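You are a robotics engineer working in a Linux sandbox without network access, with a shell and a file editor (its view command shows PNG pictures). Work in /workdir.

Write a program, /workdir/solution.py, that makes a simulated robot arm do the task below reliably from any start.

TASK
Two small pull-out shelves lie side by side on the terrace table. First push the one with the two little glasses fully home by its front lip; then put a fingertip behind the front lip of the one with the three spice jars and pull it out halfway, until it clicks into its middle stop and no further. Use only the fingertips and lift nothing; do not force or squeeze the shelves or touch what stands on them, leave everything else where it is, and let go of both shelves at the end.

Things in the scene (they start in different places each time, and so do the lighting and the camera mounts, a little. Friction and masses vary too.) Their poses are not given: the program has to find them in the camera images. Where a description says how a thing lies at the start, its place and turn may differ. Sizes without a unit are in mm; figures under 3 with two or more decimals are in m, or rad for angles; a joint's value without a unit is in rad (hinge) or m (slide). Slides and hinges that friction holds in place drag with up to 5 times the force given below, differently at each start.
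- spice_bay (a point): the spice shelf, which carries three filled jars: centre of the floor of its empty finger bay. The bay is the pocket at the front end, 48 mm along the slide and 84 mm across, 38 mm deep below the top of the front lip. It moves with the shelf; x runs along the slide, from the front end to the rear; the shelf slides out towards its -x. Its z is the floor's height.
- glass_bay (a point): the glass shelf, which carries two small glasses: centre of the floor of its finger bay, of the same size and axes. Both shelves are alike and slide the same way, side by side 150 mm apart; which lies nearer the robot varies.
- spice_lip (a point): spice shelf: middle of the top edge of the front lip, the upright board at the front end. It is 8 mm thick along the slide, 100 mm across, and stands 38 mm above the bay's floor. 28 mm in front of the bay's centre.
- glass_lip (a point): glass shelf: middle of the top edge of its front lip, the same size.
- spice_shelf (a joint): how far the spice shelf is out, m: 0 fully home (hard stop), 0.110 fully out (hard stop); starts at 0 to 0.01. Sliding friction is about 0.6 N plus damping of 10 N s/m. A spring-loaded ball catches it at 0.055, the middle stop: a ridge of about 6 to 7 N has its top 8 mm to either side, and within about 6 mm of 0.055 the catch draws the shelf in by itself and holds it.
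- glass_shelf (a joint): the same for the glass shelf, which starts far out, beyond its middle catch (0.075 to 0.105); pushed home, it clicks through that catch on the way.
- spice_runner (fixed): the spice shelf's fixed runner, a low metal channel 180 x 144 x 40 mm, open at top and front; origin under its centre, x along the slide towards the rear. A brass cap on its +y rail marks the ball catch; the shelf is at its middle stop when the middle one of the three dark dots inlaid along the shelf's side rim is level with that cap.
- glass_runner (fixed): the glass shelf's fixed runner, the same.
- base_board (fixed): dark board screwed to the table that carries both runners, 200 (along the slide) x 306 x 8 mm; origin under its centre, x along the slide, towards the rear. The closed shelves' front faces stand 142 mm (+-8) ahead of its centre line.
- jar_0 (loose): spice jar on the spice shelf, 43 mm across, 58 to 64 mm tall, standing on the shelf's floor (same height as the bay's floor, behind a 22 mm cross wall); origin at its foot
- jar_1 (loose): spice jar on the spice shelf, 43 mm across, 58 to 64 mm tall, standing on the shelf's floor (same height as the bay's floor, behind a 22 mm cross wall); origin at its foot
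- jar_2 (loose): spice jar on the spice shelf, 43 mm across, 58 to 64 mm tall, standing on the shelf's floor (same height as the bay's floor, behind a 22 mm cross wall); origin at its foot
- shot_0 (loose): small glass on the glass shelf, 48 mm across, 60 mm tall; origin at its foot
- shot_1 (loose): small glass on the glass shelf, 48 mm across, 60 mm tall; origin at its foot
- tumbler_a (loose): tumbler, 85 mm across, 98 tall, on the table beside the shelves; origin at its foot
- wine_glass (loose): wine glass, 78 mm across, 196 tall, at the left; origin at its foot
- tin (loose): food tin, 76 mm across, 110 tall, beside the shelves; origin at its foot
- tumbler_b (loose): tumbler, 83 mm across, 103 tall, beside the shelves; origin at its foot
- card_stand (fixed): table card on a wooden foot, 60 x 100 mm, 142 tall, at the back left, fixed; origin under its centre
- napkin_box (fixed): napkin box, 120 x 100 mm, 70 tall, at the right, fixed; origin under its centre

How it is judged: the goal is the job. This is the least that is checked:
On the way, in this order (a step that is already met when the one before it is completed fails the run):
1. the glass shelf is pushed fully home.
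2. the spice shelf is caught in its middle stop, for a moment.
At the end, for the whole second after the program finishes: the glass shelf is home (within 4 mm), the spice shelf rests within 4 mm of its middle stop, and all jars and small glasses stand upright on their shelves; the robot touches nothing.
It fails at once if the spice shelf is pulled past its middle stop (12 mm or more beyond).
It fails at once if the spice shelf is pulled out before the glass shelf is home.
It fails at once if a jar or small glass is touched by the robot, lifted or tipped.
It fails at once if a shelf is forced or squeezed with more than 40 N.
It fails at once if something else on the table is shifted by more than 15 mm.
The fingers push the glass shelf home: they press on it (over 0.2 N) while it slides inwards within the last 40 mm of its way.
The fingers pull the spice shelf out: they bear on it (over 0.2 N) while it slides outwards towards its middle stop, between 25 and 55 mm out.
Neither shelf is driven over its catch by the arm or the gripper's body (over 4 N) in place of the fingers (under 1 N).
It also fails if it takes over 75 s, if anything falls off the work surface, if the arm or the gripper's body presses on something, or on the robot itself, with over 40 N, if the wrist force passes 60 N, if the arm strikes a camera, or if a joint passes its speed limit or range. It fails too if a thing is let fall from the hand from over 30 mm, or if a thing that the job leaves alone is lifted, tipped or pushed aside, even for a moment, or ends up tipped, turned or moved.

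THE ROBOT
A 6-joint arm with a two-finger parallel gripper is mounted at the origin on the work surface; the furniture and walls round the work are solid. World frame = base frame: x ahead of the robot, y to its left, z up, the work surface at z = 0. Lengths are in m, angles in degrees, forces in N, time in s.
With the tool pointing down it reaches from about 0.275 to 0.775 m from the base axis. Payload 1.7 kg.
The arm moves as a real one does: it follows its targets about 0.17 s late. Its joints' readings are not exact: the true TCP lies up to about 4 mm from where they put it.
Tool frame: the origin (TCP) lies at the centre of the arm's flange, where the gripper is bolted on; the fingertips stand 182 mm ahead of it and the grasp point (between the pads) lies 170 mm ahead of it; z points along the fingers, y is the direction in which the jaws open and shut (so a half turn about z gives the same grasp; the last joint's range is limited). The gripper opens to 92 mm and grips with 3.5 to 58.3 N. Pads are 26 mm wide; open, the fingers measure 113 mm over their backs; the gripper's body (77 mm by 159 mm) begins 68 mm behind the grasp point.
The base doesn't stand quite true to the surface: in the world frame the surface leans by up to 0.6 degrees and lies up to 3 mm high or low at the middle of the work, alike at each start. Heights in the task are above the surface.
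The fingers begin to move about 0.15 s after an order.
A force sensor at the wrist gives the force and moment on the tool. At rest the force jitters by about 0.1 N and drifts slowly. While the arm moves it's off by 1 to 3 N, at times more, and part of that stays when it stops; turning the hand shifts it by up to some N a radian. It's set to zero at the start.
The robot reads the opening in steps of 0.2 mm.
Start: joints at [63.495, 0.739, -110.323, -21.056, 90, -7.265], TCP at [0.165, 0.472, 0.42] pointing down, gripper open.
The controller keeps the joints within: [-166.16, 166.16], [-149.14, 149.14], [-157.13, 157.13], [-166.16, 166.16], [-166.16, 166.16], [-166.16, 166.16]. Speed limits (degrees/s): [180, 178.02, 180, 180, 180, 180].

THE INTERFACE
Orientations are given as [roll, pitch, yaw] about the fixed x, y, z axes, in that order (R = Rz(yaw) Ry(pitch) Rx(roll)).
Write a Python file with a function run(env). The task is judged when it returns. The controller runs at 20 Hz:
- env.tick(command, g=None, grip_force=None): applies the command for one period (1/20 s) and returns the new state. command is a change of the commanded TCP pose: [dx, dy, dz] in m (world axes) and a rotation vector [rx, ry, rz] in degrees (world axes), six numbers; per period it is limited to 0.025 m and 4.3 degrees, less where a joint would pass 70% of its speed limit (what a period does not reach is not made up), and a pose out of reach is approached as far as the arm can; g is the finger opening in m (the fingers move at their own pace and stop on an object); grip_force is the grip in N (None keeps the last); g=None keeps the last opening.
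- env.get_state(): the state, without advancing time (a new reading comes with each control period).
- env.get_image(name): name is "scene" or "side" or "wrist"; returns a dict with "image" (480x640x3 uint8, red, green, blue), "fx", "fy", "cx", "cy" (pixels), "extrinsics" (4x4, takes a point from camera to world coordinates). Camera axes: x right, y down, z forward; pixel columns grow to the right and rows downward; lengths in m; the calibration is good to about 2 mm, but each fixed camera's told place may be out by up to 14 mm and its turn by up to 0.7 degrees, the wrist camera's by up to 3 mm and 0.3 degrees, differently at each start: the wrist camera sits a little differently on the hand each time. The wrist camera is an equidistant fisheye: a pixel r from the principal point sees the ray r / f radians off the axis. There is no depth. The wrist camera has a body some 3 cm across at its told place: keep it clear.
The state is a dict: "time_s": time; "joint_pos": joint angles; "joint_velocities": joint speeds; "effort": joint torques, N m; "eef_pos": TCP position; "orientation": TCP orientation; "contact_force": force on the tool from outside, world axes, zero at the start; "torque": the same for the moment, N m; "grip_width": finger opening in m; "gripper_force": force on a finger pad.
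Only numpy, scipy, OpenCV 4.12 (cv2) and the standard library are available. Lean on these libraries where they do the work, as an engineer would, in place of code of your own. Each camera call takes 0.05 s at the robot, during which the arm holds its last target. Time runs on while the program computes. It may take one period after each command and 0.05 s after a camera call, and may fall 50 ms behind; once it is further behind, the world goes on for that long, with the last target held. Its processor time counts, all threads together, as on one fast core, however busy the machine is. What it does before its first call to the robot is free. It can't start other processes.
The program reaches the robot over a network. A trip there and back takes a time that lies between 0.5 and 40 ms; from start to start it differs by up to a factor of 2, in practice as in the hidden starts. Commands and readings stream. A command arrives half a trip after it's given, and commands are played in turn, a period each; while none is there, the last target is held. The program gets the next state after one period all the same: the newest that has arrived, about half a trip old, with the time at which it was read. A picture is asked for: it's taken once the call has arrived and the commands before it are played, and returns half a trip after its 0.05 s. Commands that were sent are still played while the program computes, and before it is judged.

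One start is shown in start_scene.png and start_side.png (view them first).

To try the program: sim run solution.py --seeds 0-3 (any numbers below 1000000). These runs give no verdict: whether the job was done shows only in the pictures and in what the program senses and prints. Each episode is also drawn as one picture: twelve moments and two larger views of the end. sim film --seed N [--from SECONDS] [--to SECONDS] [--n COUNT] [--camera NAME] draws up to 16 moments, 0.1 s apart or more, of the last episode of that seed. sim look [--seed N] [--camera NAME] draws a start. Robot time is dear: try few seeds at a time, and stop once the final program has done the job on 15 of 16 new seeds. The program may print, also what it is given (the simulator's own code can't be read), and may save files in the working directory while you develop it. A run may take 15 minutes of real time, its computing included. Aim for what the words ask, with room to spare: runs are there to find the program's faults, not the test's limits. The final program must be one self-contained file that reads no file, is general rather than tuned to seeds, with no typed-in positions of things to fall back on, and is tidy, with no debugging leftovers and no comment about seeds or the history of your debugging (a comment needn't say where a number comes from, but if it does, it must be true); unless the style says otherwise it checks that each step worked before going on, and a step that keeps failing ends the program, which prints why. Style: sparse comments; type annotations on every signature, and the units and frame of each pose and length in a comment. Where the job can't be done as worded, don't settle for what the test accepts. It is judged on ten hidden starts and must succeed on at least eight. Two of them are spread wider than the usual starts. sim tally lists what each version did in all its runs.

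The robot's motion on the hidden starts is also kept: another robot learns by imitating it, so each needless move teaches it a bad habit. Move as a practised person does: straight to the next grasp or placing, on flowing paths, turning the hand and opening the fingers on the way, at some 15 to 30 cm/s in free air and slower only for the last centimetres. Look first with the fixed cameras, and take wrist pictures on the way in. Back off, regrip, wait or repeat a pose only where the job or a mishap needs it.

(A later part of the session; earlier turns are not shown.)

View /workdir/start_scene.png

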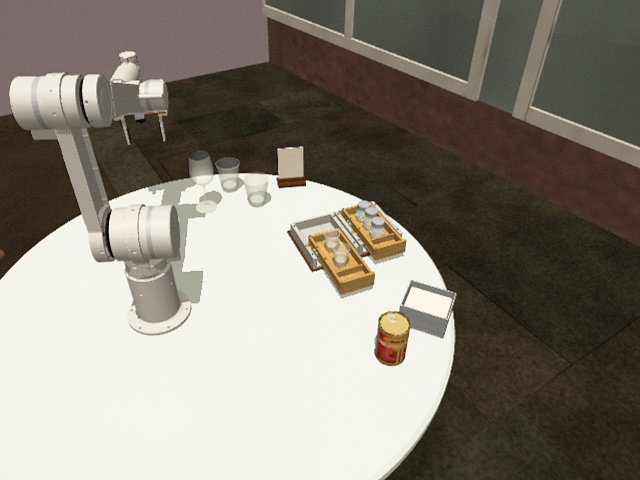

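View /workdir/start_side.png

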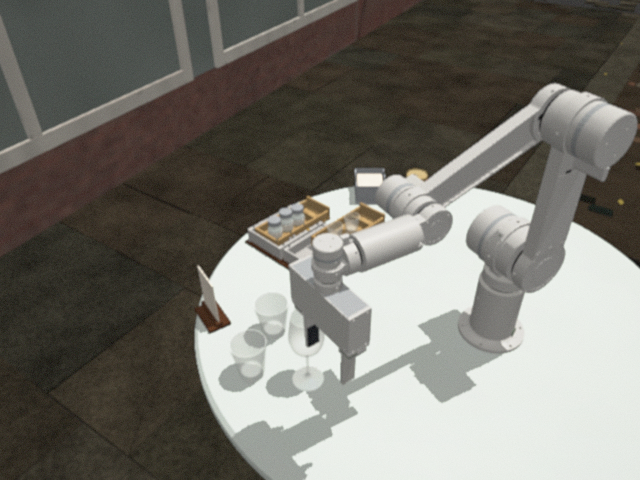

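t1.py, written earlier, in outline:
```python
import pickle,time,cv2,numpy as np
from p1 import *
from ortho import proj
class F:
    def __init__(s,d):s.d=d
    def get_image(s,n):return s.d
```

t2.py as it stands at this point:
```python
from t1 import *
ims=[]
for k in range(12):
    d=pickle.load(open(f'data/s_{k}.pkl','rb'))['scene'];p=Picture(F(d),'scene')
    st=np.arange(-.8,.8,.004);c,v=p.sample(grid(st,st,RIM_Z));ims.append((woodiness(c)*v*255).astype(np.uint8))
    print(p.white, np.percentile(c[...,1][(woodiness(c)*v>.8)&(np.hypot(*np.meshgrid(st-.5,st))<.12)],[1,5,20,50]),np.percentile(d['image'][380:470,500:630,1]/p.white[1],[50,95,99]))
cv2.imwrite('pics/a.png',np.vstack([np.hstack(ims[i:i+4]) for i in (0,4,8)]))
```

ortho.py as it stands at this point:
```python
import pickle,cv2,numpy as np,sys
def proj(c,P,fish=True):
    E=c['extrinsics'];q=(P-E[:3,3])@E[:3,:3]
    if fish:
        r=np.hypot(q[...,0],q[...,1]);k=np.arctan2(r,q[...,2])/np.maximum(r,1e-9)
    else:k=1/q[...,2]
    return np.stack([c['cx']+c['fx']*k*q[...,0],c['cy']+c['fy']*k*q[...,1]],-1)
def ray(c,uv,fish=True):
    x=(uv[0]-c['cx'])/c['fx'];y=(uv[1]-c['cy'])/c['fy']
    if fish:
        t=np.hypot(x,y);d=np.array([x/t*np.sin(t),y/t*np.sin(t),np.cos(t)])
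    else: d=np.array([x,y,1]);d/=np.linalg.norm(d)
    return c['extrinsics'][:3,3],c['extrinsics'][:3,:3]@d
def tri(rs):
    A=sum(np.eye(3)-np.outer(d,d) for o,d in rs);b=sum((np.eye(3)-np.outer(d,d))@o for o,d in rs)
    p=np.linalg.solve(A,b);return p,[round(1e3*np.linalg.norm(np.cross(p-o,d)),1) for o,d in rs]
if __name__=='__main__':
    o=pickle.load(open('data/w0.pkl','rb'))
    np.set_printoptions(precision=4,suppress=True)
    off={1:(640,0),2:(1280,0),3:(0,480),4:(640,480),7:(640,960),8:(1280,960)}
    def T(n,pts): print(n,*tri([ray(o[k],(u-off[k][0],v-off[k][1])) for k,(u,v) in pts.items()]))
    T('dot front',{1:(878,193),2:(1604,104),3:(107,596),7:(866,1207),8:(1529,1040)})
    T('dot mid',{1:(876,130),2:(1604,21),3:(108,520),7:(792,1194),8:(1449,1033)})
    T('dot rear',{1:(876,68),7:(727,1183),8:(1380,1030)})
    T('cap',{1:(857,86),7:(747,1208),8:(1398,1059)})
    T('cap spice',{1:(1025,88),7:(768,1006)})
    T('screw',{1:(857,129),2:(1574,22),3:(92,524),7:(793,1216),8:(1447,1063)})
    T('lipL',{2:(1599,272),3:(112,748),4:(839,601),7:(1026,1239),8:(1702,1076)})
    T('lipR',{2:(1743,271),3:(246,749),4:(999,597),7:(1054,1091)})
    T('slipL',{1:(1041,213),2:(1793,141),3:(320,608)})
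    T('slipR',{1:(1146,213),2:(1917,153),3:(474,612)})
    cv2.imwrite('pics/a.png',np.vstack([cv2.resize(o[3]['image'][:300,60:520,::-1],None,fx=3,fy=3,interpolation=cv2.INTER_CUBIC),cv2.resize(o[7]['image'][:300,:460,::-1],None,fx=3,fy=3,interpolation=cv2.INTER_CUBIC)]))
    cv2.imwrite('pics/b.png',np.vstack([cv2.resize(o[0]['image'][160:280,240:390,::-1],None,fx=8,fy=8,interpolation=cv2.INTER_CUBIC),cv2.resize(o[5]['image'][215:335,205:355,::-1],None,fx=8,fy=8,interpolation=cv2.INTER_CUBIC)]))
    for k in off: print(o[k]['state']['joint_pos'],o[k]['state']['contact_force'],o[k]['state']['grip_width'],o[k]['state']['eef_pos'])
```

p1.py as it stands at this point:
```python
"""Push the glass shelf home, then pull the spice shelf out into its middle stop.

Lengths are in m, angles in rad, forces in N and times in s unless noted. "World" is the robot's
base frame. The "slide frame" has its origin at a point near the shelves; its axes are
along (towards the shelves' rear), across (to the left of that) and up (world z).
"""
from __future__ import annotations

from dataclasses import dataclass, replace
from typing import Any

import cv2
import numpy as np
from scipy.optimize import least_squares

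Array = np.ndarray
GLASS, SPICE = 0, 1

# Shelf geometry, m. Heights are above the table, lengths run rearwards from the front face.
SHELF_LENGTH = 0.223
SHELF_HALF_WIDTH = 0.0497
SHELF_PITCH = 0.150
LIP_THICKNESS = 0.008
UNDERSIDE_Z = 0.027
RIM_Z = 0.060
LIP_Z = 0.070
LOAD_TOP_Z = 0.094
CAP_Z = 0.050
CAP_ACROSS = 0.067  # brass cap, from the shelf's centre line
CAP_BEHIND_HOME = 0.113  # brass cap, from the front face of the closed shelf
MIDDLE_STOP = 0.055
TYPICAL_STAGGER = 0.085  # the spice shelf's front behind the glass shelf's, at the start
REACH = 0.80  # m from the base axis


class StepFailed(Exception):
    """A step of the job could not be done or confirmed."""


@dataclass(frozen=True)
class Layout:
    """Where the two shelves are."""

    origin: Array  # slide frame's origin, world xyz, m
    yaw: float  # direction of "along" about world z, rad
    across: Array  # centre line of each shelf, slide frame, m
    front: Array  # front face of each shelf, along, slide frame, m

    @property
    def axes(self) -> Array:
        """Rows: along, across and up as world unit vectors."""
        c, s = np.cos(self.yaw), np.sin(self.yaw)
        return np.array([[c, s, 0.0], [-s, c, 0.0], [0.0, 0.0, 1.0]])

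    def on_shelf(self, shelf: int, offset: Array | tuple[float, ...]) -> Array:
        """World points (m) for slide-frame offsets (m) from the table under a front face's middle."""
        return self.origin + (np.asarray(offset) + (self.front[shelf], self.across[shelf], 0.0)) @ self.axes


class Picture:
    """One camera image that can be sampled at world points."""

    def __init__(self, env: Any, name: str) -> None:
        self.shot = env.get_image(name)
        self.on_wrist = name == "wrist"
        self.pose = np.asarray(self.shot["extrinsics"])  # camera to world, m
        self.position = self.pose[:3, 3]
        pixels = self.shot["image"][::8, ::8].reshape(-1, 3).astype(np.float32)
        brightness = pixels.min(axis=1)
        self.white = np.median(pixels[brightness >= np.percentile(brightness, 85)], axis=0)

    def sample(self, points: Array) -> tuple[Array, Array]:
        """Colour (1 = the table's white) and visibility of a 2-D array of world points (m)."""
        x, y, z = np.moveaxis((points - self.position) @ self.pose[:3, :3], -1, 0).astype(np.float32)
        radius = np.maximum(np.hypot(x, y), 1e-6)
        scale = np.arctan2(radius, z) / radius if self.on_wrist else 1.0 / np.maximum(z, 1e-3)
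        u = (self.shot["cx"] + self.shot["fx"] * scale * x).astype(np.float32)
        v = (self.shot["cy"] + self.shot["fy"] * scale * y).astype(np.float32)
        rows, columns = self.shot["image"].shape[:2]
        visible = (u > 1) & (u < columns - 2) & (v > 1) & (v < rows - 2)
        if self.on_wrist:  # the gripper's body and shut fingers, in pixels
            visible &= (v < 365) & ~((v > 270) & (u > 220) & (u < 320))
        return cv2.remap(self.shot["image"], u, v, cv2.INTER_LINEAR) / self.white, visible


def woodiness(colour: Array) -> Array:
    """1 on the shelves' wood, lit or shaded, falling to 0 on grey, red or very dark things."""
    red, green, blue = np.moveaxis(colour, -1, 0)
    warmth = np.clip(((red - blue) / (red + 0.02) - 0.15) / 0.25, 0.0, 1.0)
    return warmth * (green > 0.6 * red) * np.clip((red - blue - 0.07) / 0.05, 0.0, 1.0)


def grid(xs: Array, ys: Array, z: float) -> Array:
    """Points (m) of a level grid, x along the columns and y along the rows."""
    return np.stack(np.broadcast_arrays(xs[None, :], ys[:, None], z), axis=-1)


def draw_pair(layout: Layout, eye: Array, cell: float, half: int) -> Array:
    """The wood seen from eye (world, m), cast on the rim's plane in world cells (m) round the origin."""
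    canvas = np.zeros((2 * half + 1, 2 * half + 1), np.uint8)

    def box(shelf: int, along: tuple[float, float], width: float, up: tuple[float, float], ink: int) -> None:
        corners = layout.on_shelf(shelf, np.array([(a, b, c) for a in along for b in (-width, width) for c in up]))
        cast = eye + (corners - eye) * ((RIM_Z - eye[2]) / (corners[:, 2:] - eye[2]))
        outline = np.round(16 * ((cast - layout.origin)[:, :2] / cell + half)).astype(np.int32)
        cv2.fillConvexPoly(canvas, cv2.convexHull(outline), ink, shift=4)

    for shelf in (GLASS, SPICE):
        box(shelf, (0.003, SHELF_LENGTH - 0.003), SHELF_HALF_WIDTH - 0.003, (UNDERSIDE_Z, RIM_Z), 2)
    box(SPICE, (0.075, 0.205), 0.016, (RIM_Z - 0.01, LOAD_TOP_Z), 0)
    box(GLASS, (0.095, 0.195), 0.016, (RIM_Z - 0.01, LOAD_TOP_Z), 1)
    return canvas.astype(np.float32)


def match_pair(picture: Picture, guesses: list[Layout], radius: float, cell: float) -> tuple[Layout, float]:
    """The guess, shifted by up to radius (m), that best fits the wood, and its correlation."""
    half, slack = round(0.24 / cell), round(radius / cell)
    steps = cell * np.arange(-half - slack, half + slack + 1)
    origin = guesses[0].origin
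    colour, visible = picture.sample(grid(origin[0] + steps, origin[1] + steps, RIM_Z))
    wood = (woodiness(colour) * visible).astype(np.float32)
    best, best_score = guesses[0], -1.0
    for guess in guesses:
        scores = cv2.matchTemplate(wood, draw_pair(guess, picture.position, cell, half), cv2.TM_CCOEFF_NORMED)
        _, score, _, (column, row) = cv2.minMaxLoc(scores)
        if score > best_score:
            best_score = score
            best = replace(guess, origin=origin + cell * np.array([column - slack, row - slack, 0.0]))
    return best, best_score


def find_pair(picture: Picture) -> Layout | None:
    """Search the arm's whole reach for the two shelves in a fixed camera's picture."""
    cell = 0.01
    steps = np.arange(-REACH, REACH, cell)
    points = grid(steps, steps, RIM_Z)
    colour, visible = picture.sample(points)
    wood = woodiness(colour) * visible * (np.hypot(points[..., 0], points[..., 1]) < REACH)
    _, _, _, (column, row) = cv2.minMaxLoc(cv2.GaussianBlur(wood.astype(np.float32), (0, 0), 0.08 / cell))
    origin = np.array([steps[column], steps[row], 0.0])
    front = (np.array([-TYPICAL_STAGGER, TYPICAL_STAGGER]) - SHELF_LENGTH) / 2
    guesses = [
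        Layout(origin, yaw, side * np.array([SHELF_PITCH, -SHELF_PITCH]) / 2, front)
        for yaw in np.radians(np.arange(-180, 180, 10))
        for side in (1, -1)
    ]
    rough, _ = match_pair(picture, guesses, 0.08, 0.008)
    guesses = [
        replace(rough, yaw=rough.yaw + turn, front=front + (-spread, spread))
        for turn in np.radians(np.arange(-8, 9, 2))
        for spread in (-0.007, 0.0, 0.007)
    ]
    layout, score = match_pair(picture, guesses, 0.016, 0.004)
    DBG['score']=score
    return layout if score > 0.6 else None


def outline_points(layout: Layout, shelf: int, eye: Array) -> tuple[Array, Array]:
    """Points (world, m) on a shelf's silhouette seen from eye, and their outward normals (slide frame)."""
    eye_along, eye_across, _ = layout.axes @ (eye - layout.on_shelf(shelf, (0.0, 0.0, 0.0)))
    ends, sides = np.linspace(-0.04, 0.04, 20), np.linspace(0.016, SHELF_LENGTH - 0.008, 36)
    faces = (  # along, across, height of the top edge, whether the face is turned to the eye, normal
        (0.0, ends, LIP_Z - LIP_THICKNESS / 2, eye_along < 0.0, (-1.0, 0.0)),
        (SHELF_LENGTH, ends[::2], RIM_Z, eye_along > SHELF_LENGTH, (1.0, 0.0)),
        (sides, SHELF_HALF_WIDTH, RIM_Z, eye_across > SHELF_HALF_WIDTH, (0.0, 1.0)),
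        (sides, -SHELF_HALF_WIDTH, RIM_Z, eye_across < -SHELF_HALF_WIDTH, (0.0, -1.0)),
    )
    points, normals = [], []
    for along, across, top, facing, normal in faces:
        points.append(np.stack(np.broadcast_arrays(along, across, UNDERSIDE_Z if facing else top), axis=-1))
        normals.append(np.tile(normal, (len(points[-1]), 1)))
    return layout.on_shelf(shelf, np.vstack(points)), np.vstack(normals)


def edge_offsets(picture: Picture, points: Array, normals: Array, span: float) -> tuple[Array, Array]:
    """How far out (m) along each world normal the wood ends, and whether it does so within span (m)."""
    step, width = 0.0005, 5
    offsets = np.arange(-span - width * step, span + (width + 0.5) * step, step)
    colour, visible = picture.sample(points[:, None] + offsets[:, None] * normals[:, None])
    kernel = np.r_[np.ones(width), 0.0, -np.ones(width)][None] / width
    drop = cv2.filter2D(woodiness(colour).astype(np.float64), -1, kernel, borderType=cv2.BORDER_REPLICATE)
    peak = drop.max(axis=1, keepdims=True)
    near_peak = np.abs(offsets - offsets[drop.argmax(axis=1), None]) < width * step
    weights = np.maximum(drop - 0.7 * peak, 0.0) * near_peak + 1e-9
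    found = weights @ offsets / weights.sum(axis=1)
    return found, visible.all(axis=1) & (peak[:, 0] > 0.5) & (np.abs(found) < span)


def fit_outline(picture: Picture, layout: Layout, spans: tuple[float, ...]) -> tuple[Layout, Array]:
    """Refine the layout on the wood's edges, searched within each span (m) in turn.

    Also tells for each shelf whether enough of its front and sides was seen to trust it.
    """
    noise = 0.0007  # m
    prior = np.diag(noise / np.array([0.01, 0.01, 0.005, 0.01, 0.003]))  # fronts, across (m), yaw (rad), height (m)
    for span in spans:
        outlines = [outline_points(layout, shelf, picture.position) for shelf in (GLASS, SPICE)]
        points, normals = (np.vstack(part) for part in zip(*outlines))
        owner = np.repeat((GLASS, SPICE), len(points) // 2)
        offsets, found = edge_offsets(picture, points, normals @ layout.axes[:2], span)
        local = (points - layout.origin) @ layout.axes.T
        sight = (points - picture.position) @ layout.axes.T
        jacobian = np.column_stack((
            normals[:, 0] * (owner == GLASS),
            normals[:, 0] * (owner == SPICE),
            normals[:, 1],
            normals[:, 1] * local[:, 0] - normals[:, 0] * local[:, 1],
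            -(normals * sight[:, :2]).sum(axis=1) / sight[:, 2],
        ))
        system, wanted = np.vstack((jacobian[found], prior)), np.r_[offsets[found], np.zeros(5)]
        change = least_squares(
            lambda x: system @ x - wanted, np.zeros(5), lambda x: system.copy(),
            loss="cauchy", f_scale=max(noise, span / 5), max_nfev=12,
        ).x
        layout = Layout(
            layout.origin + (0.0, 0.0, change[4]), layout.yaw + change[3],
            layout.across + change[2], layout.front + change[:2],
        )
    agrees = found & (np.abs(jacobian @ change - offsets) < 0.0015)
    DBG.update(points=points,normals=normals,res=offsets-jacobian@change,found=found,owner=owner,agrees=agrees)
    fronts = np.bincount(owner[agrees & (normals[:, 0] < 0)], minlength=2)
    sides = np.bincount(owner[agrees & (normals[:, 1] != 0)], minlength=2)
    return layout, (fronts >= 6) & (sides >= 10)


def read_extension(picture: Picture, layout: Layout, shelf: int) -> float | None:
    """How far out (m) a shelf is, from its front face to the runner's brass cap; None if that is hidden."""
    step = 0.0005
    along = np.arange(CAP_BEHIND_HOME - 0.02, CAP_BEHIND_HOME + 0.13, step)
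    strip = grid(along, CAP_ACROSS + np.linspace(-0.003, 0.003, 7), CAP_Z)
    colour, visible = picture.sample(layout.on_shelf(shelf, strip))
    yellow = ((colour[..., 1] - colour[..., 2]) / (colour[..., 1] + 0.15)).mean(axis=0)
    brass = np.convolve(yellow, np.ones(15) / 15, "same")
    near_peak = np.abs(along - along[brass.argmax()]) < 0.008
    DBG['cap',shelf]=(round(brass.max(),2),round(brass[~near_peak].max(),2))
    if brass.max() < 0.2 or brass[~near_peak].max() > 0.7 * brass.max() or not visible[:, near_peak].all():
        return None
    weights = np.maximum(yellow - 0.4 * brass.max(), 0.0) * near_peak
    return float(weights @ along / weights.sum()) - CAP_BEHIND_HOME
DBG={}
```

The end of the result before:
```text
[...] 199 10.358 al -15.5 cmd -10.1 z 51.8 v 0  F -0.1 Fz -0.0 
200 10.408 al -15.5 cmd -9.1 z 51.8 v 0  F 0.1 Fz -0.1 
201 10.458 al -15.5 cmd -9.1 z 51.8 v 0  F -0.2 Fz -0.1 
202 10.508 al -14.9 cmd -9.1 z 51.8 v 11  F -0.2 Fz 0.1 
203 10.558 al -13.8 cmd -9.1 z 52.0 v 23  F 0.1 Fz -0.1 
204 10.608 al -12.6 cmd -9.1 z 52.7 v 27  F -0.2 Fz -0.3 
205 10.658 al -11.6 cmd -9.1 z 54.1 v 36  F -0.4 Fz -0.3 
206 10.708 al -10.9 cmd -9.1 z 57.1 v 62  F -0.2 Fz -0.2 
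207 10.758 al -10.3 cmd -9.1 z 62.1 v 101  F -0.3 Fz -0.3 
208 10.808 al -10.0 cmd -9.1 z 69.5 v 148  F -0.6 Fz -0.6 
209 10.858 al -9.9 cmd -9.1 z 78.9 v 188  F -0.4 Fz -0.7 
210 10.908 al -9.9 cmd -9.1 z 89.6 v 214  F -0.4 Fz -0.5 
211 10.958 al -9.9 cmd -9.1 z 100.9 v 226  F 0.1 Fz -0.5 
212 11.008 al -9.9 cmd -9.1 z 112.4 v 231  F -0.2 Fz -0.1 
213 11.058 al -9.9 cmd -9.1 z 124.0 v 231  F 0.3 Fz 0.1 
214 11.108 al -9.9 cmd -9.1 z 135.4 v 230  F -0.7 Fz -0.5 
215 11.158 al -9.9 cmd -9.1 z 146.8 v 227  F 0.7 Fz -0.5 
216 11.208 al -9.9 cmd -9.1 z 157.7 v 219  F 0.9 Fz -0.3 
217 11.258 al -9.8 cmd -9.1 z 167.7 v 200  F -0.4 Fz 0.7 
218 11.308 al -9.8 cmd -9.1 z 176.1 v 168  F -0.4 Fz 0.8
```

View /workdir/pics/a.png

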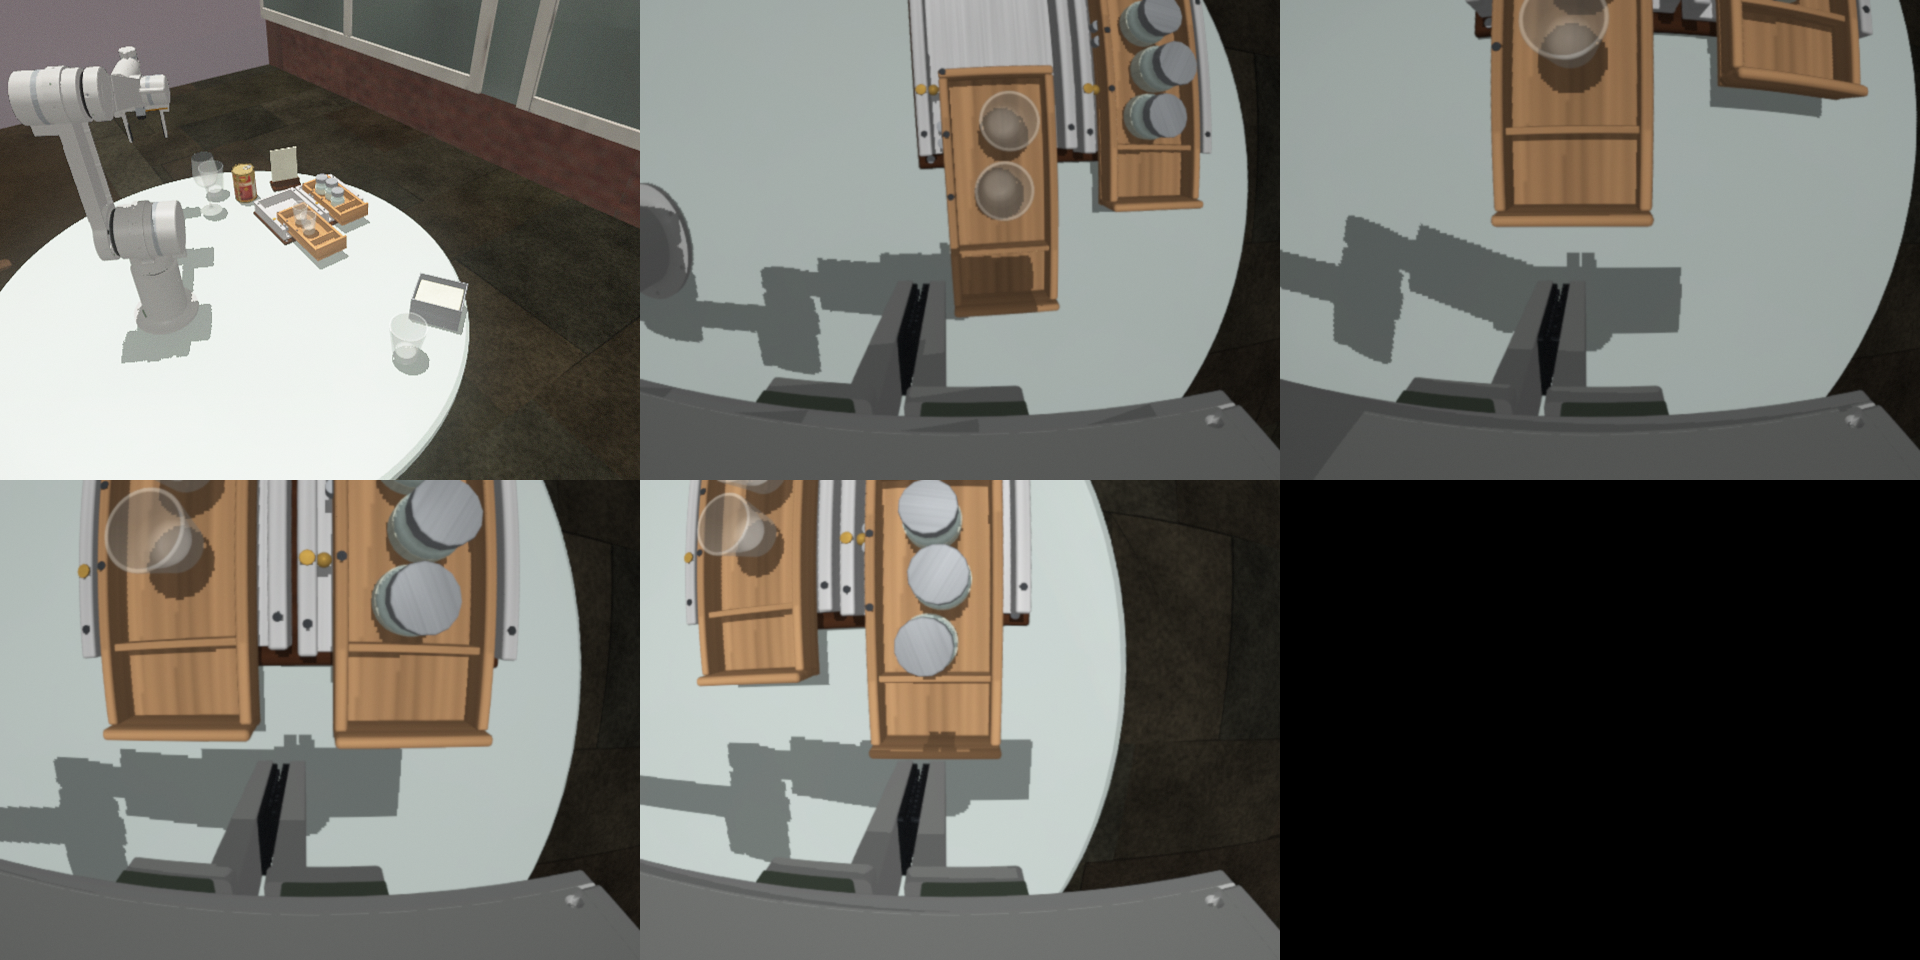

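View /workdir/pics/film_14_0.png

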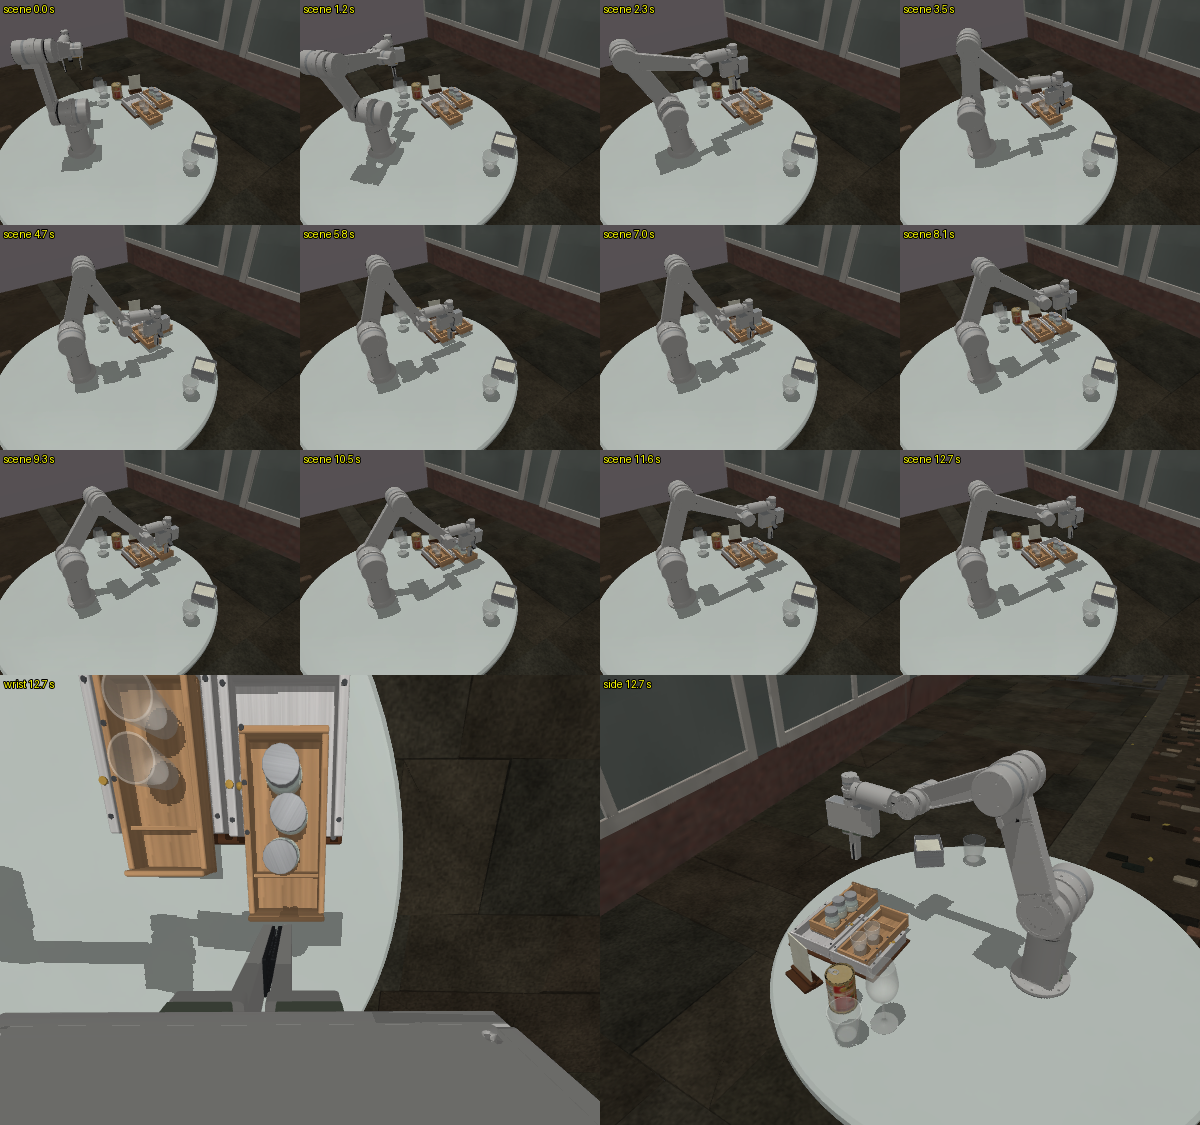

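```bash
cd /workdir; time sim look --seed 100 --camera scene; ls pics; sim tally
```

```text
picture: /workdir/pics/look_1.png
a.png
b.png
film_13_0.png
film_14_0.png
look_1.png
m_scene.png
m_side.png
w.png
version 1, cap.py: 12 runs, on seeds 0-11; peak wrist force 0 N, highest fall 0 mm, largest shift of a thing to be left alone 0 mm
version 2, cap2.py: 1 runs, on seeds 0; peak wrist force 1 N, highest fall 0 mm, largest shift of a thing to be left alone 0 mm
version 3, dev.py: 1 runs, on seeds 0; peak wrist force 11 N, highest fall 0 mm, largest shift of a thing to be left alone 0 mm
The program as it stands hasn't run.

real	0m4.854s
user	0m0.043s
sys	0m0.014s
```

```bash
cd /workdir; mkdir -p looks; for s in $(seq 100 159); do f=$(sim look --seed $s --camera scene | sed 's/picture: //'); mv $f looks/$s.png; done
cat > gap.py <<'E'
from t1 import *
import glob
ds=[pickle.load(open(f'data/s_{k}.pkl','rb'))['scene'] for k in range(12)]
from scipy.spatial.transform import Rotation as R
E=np.eye(4);E[:3,:3]=R.from_matrix([d['extrinsics'][:3,:3] for d in ds]).mean().as_matrix();E[:3,3]=np.mean([d['extrinsics'][:3,3] for d in ds],0)
al=list(enumerate(ds))+[(int(f[6:9]),dict(ds[0],extrinsics=E,image=np.ascontiguousarray(cv2.imread(f)[...,::-1]))) for f in sorted(glob.glob('looks/*.png'))]
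ims=[];st=[]
for k,d in al:
    p=Picture(F(d),'scene');L=find_pair(p)
    st.append([DBG['score'],np.degrees(L.yaw),*L.on_shelf(0,(0,0,0))[:2],*L.on_shelf(1,(0,0,0))[:2]])
    L,_=fit_outline(p,L,(0.012,0.006))
    g=grid(np.arange(-.13,.05,.001),np.arange(-.09,.09,.001),0.07)
    c,_=p.sample(L.on_shelf(0,g));im=np.clip(c[...,::-1]*240,0,255).astype(np.uint8).copy()
    cv2.rectangle(im,(130-34,90-12),(130-8,90+12),(0,0,255),1);cv2.line(im,(130,40),(130,140),(255,0,0));cv2.putText(im,str(k),(2,14),0,.5,(0,160,0),2)
    ims.append(im[:180,:180])
st=np.array(st);print(st.min(0),st.max(0),sep='\n')
cv2.imwrite('pics/a.png',np.vstack([np.hstack(ims[i:i+9]) for i in range(0,72,9)]))
E
python3 gap.py
```

View /workdir/pics/a.png

```text
Traceback (most recent call last):
  File "/workdir/gap.py", line 10, in <module>
    st.append([DBG['score'],np.degrees(L.yaw),*L.on_shelf(0,(0,0,0))[:2],*L.on_shelf(1,(0,0,0))[:2]])
                                       ^^^^^
AttributeError: 'NoneType' object has no attribute 'yaw'
```

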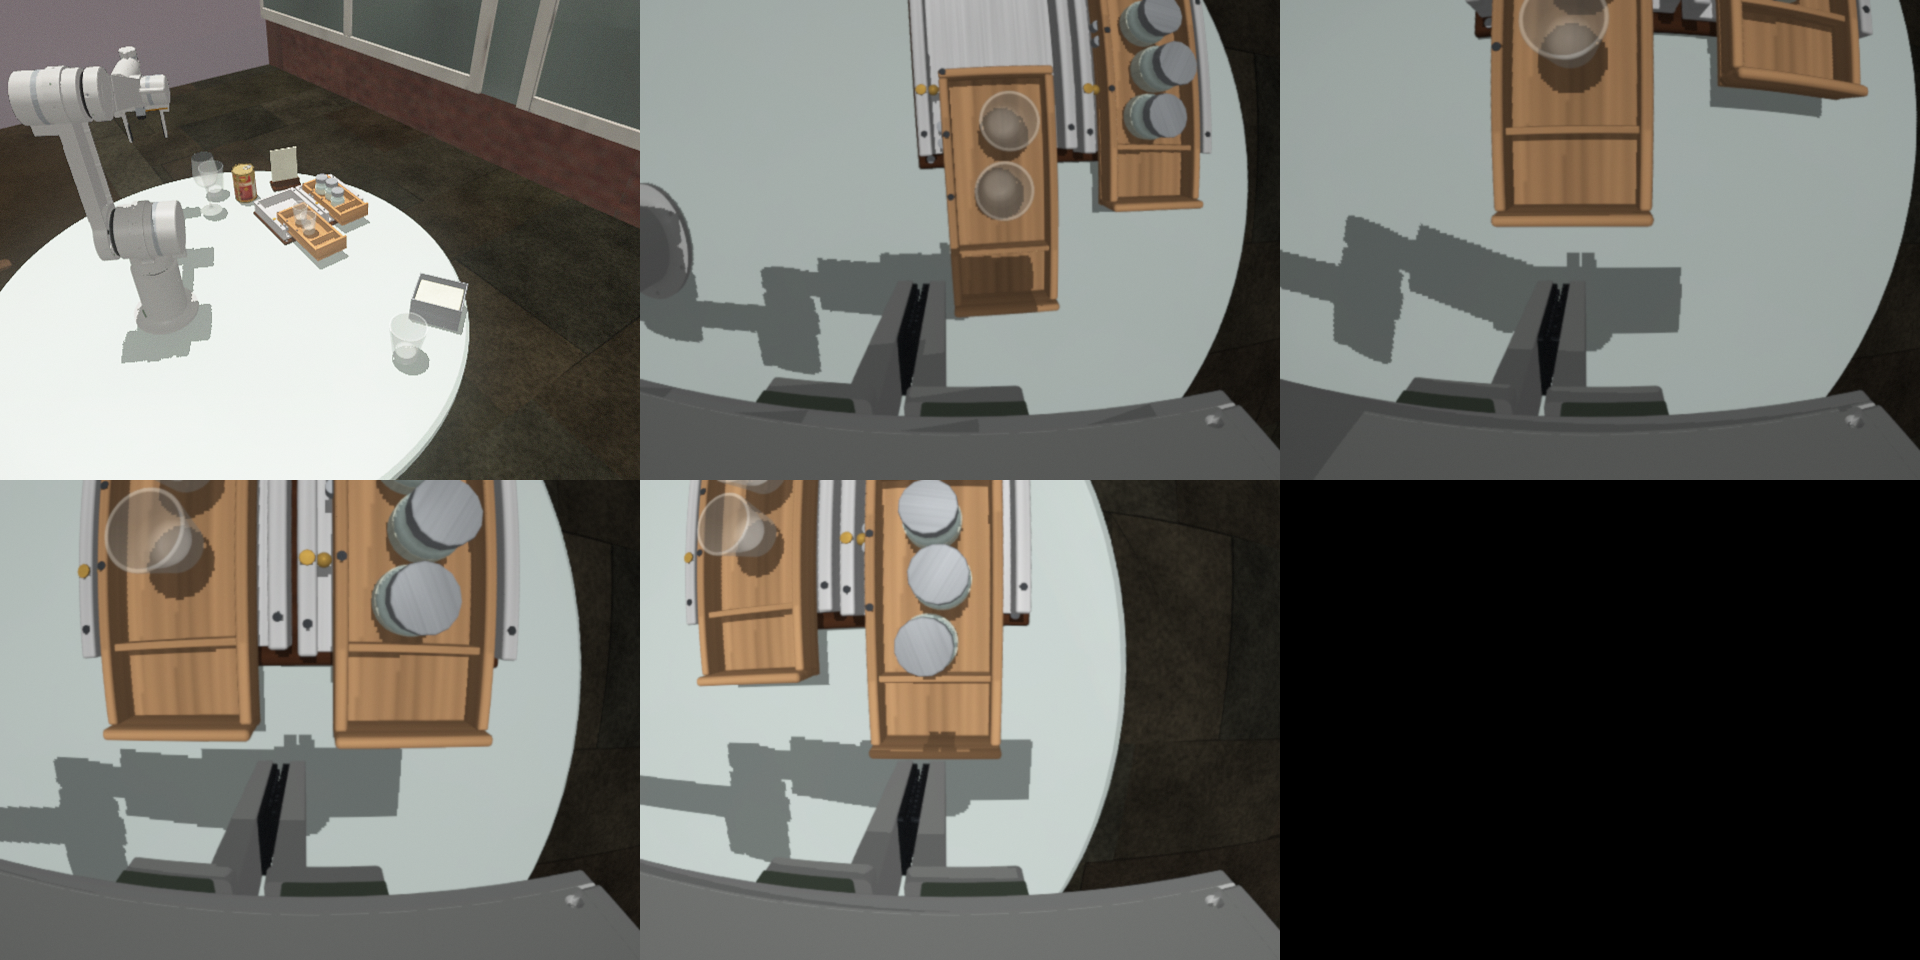

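```bash
cd /workdir; file looks/100.png; python3 -c "
import cv2;print(cv2.imread('looks/100.png').shape)"; sed -i 's/L=find_pair(p)$/L=find_pair(p)\n    if L is None: print(k,DBG["score"]);ims.append(np.zeros((180,180,3),np.uint8));continue/' gap.py; python3 gap.py | tail -70 | head -8
```

View /workdir/looks/100.png

```text
(480, 640, 3)
110 0.5498340129852295
141 0.5724395513534546
[ 0.8086 72.      0.4111 -0.2896  0.391  -0.2114]
[  0.9197 120.       0.726    0.0214   0.687    0.0706]
bash: file: command not found
```

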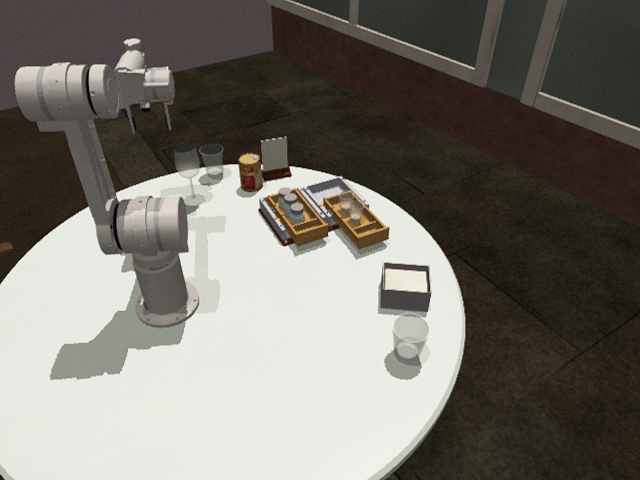

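```bash
cd /workdir; cat > t3.py <<'E'
exec(open('gap.py').read().split('ims=[]')[0])
rows=[]
for k,d in al:
    if k in (110,141):
        p=Picture(F(d),'scene');st=np.arange(-.8,.8,1.6/480)[:480];c,v=p.sample(grid(st,st,RIM_Z));w=(woodiness(c)*v*255).astype(np.uint8)
        rows.append(np.hstack([d['image'][...,::-1],np.dstack([w]*3)]))
cv2.imwrite('pics/b.png',np.vstack(rows))
E
python3 t3.py
```

View /workdir/pics/b.png

View /workdir/pics/a.png

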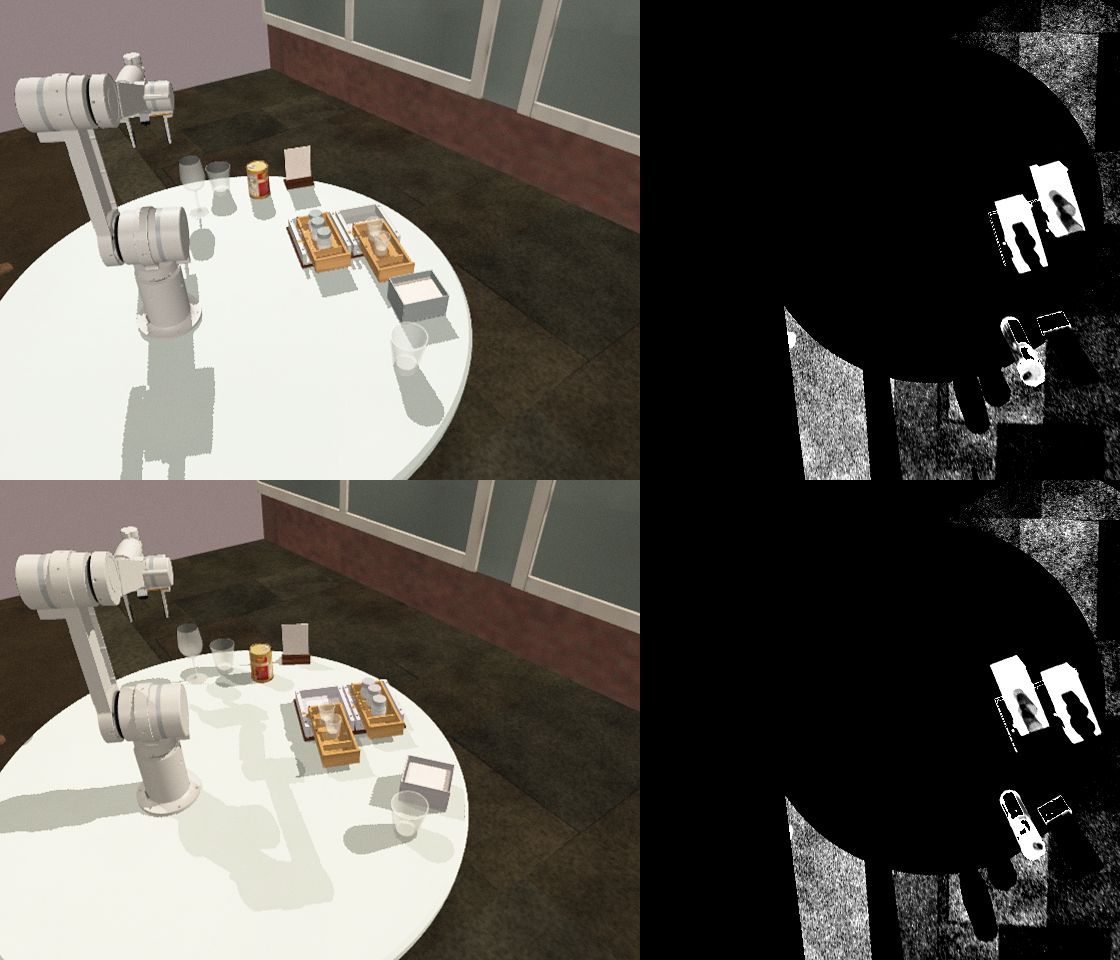

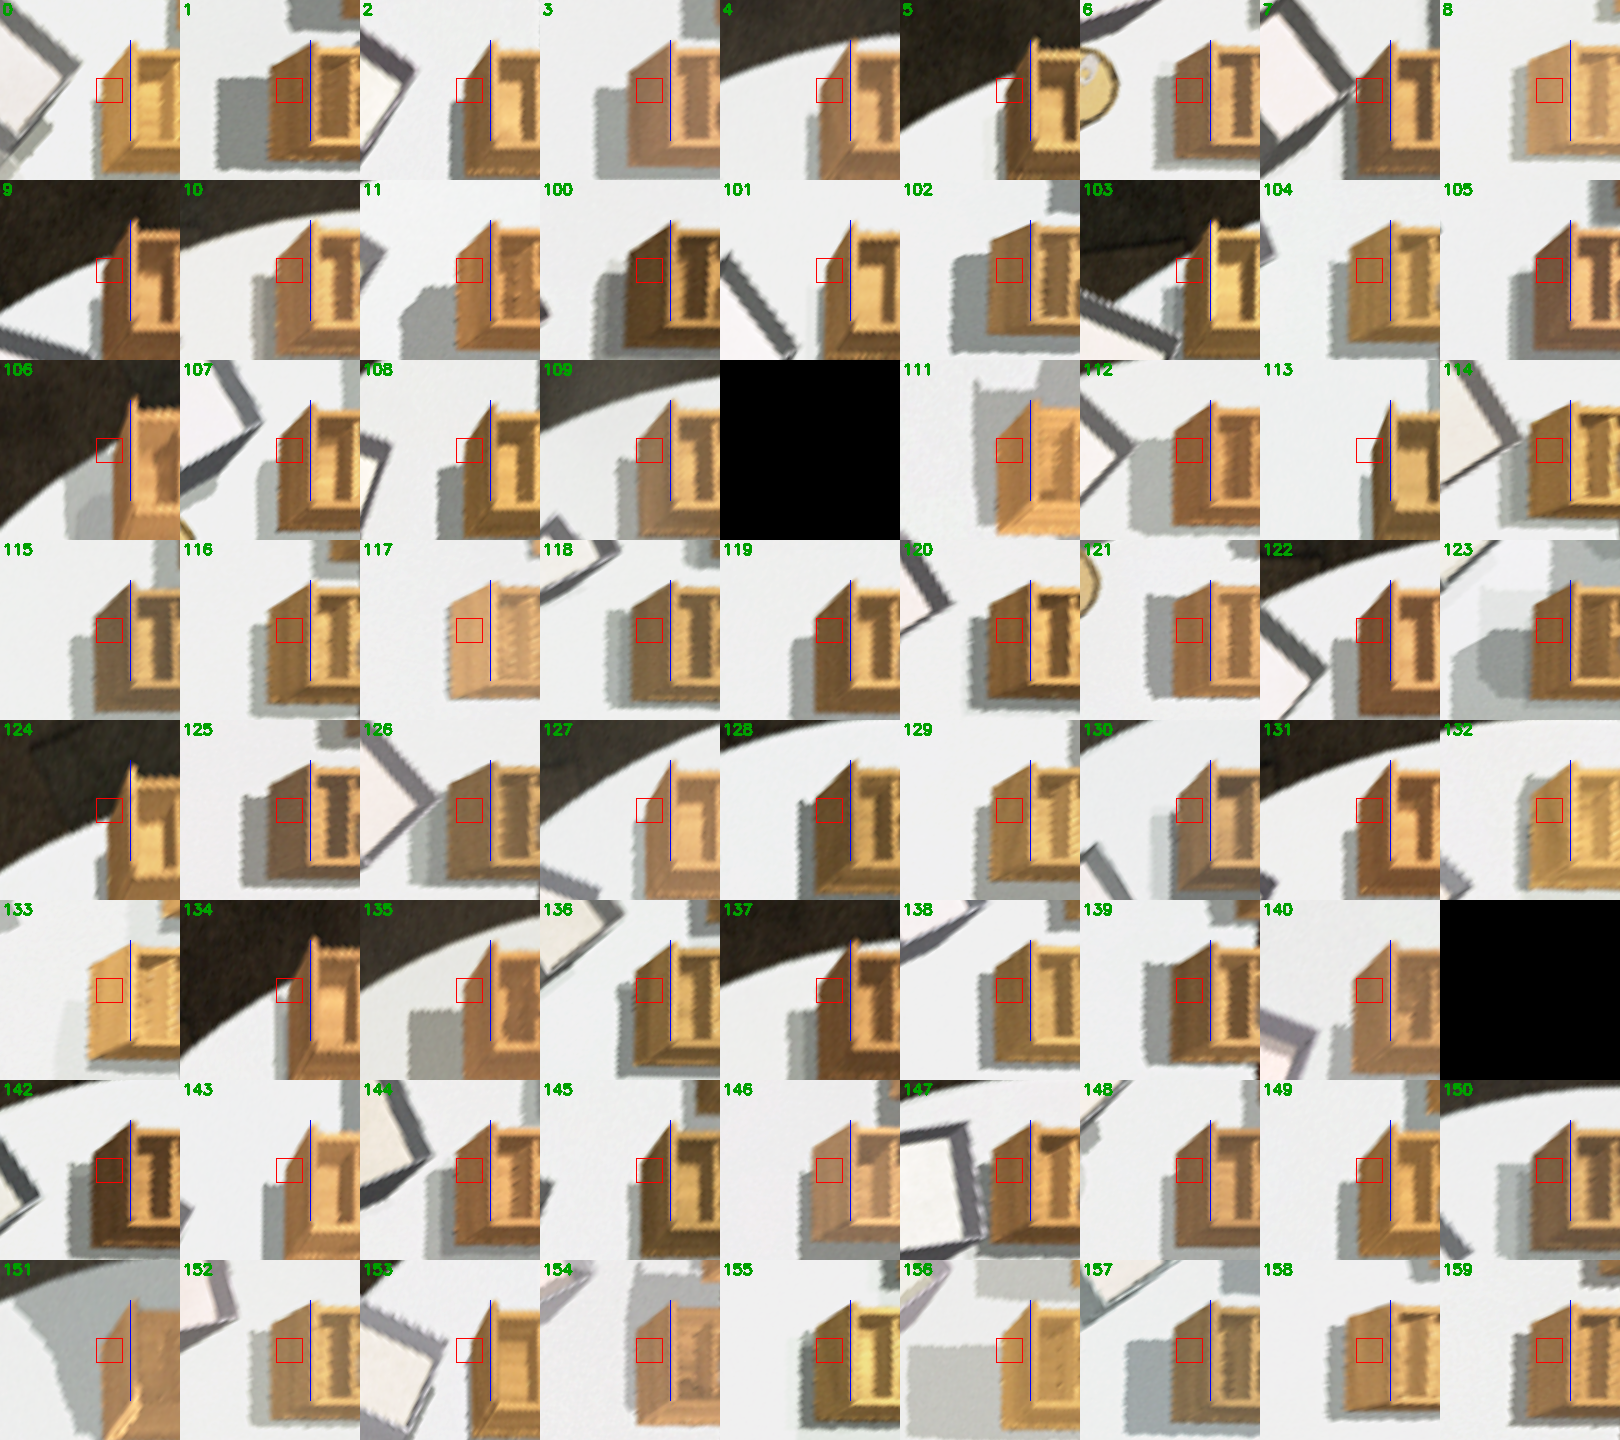

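```bash
cd /workdir; python3 - <<'E'
s=open('p1.py').read()
s=s.replace("wood = woodiness(colour) * visible * (np.hypot(points[..., 0], points[..., 1]) < REACH)","in_reach = np.hypot(points[..., 0], points[..., 1]) < REACH\n    wood = woodiness(colour) * (colour[..., 0] - colour[..., 2]) ** 2 * visible * in_reach")
open('p1.py','w').write(s)
E
cat > t4.py <<'E'
exec(open('gap.py').read().split('ims=[]')[0])
rows=[];Ls=[]
for k,d in al:
    p=Picture(F(d),'scene');L=find_pair(p);Ls.append(L)
    pts=np.stack(np.broadcast_arrays(0.004,np.linspace(-.03,.03,20)[None],np.linspace(.04,.058,5)[:,None]),-1)
    c=p.sample(L.on_shelf(0,pts))[0].reshape(-1,3);m=np.median(c,0)
    rows.append([DBG['score'],m[1]/m[0],m[2]/m[0],m[0]-m[2]])
print(np.percentile(rows,[0,5,50,95,100],axis=0))
log,_=pickle.load(open('data/r_f12444e8.pkl','rb'))
J=np.radians([s['joint_pos'] for c,s in log]);P=np.array([s['eef_pos'] for c,s in log])
def fk(x,J):
    a,h,l1,l2,o,e=x;r=a+l1*np.sin(J[:,1])+l2*np.sin(J[:,1]-J[:,2]+e);z=h+l1*np.cos(J[:,1])+l2*np.cos(J[:,1]-J[:,2]+e)
    return np.c_[r*np.cos(J[:,0])-o*np.sin(J[:,0]),r*np.sin(J[:,0])+o*np.cos(J[:,0]),z]
s=least_squares(lambda x:(fk(x,J)-P).ravel(),[0.1,.2,.4,.35,.06,0]);print(s.x,abs(s.fun).max())
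a,h,l1,l2,o,e=s.x
for z in(.23,.3,.36,.42):print(z,np.hypot(a+np.sqrt((l1+l2)**2-(z-h)**2),o))
R_=[]
for L in Ls:
    q=[L.on_shelf(0,(-.02,0,0)),L.on_shelf(1,(-.026,0,0))]
    R_.append([max(np.hypot(*x[:2]) for x in q),min(np.degrees(np.arctan2(x[1],x[0])-np.arcsin(o/np.hypot(*x[:2]))-L.yaw) for x in q)])
print(np.percentile(R_,[0,5,50,95,100],axis=0))
E
python3 t4.py
```

```text
[[0.8107 0.6879 0.4051 0.2021]
 [0.827  0.7048 0.4109 0.2245]
 [0.8738 0.7529 0.4514 0.3032]
 [0.906  0.7909 0.5727 0.4098]
 [0.9188 0.8237 0.5836 0.5004]]
[ 0.1988  0.2176  0.3156  0.314   0.0632 -0.0011] 0.0026690133875237887
0.23 0.8307365914092537
0.3 0.8254536187312075
0.36 0.8145823341873403
0.42 0.7975260981816884
[[   0.5732 -142.9724]
 [   0.5811 -131.4376]
 [   0.6329 -116.5221]
 [   0.7061 -101.712 ]
 [   0.7367  -97.7715]]
```

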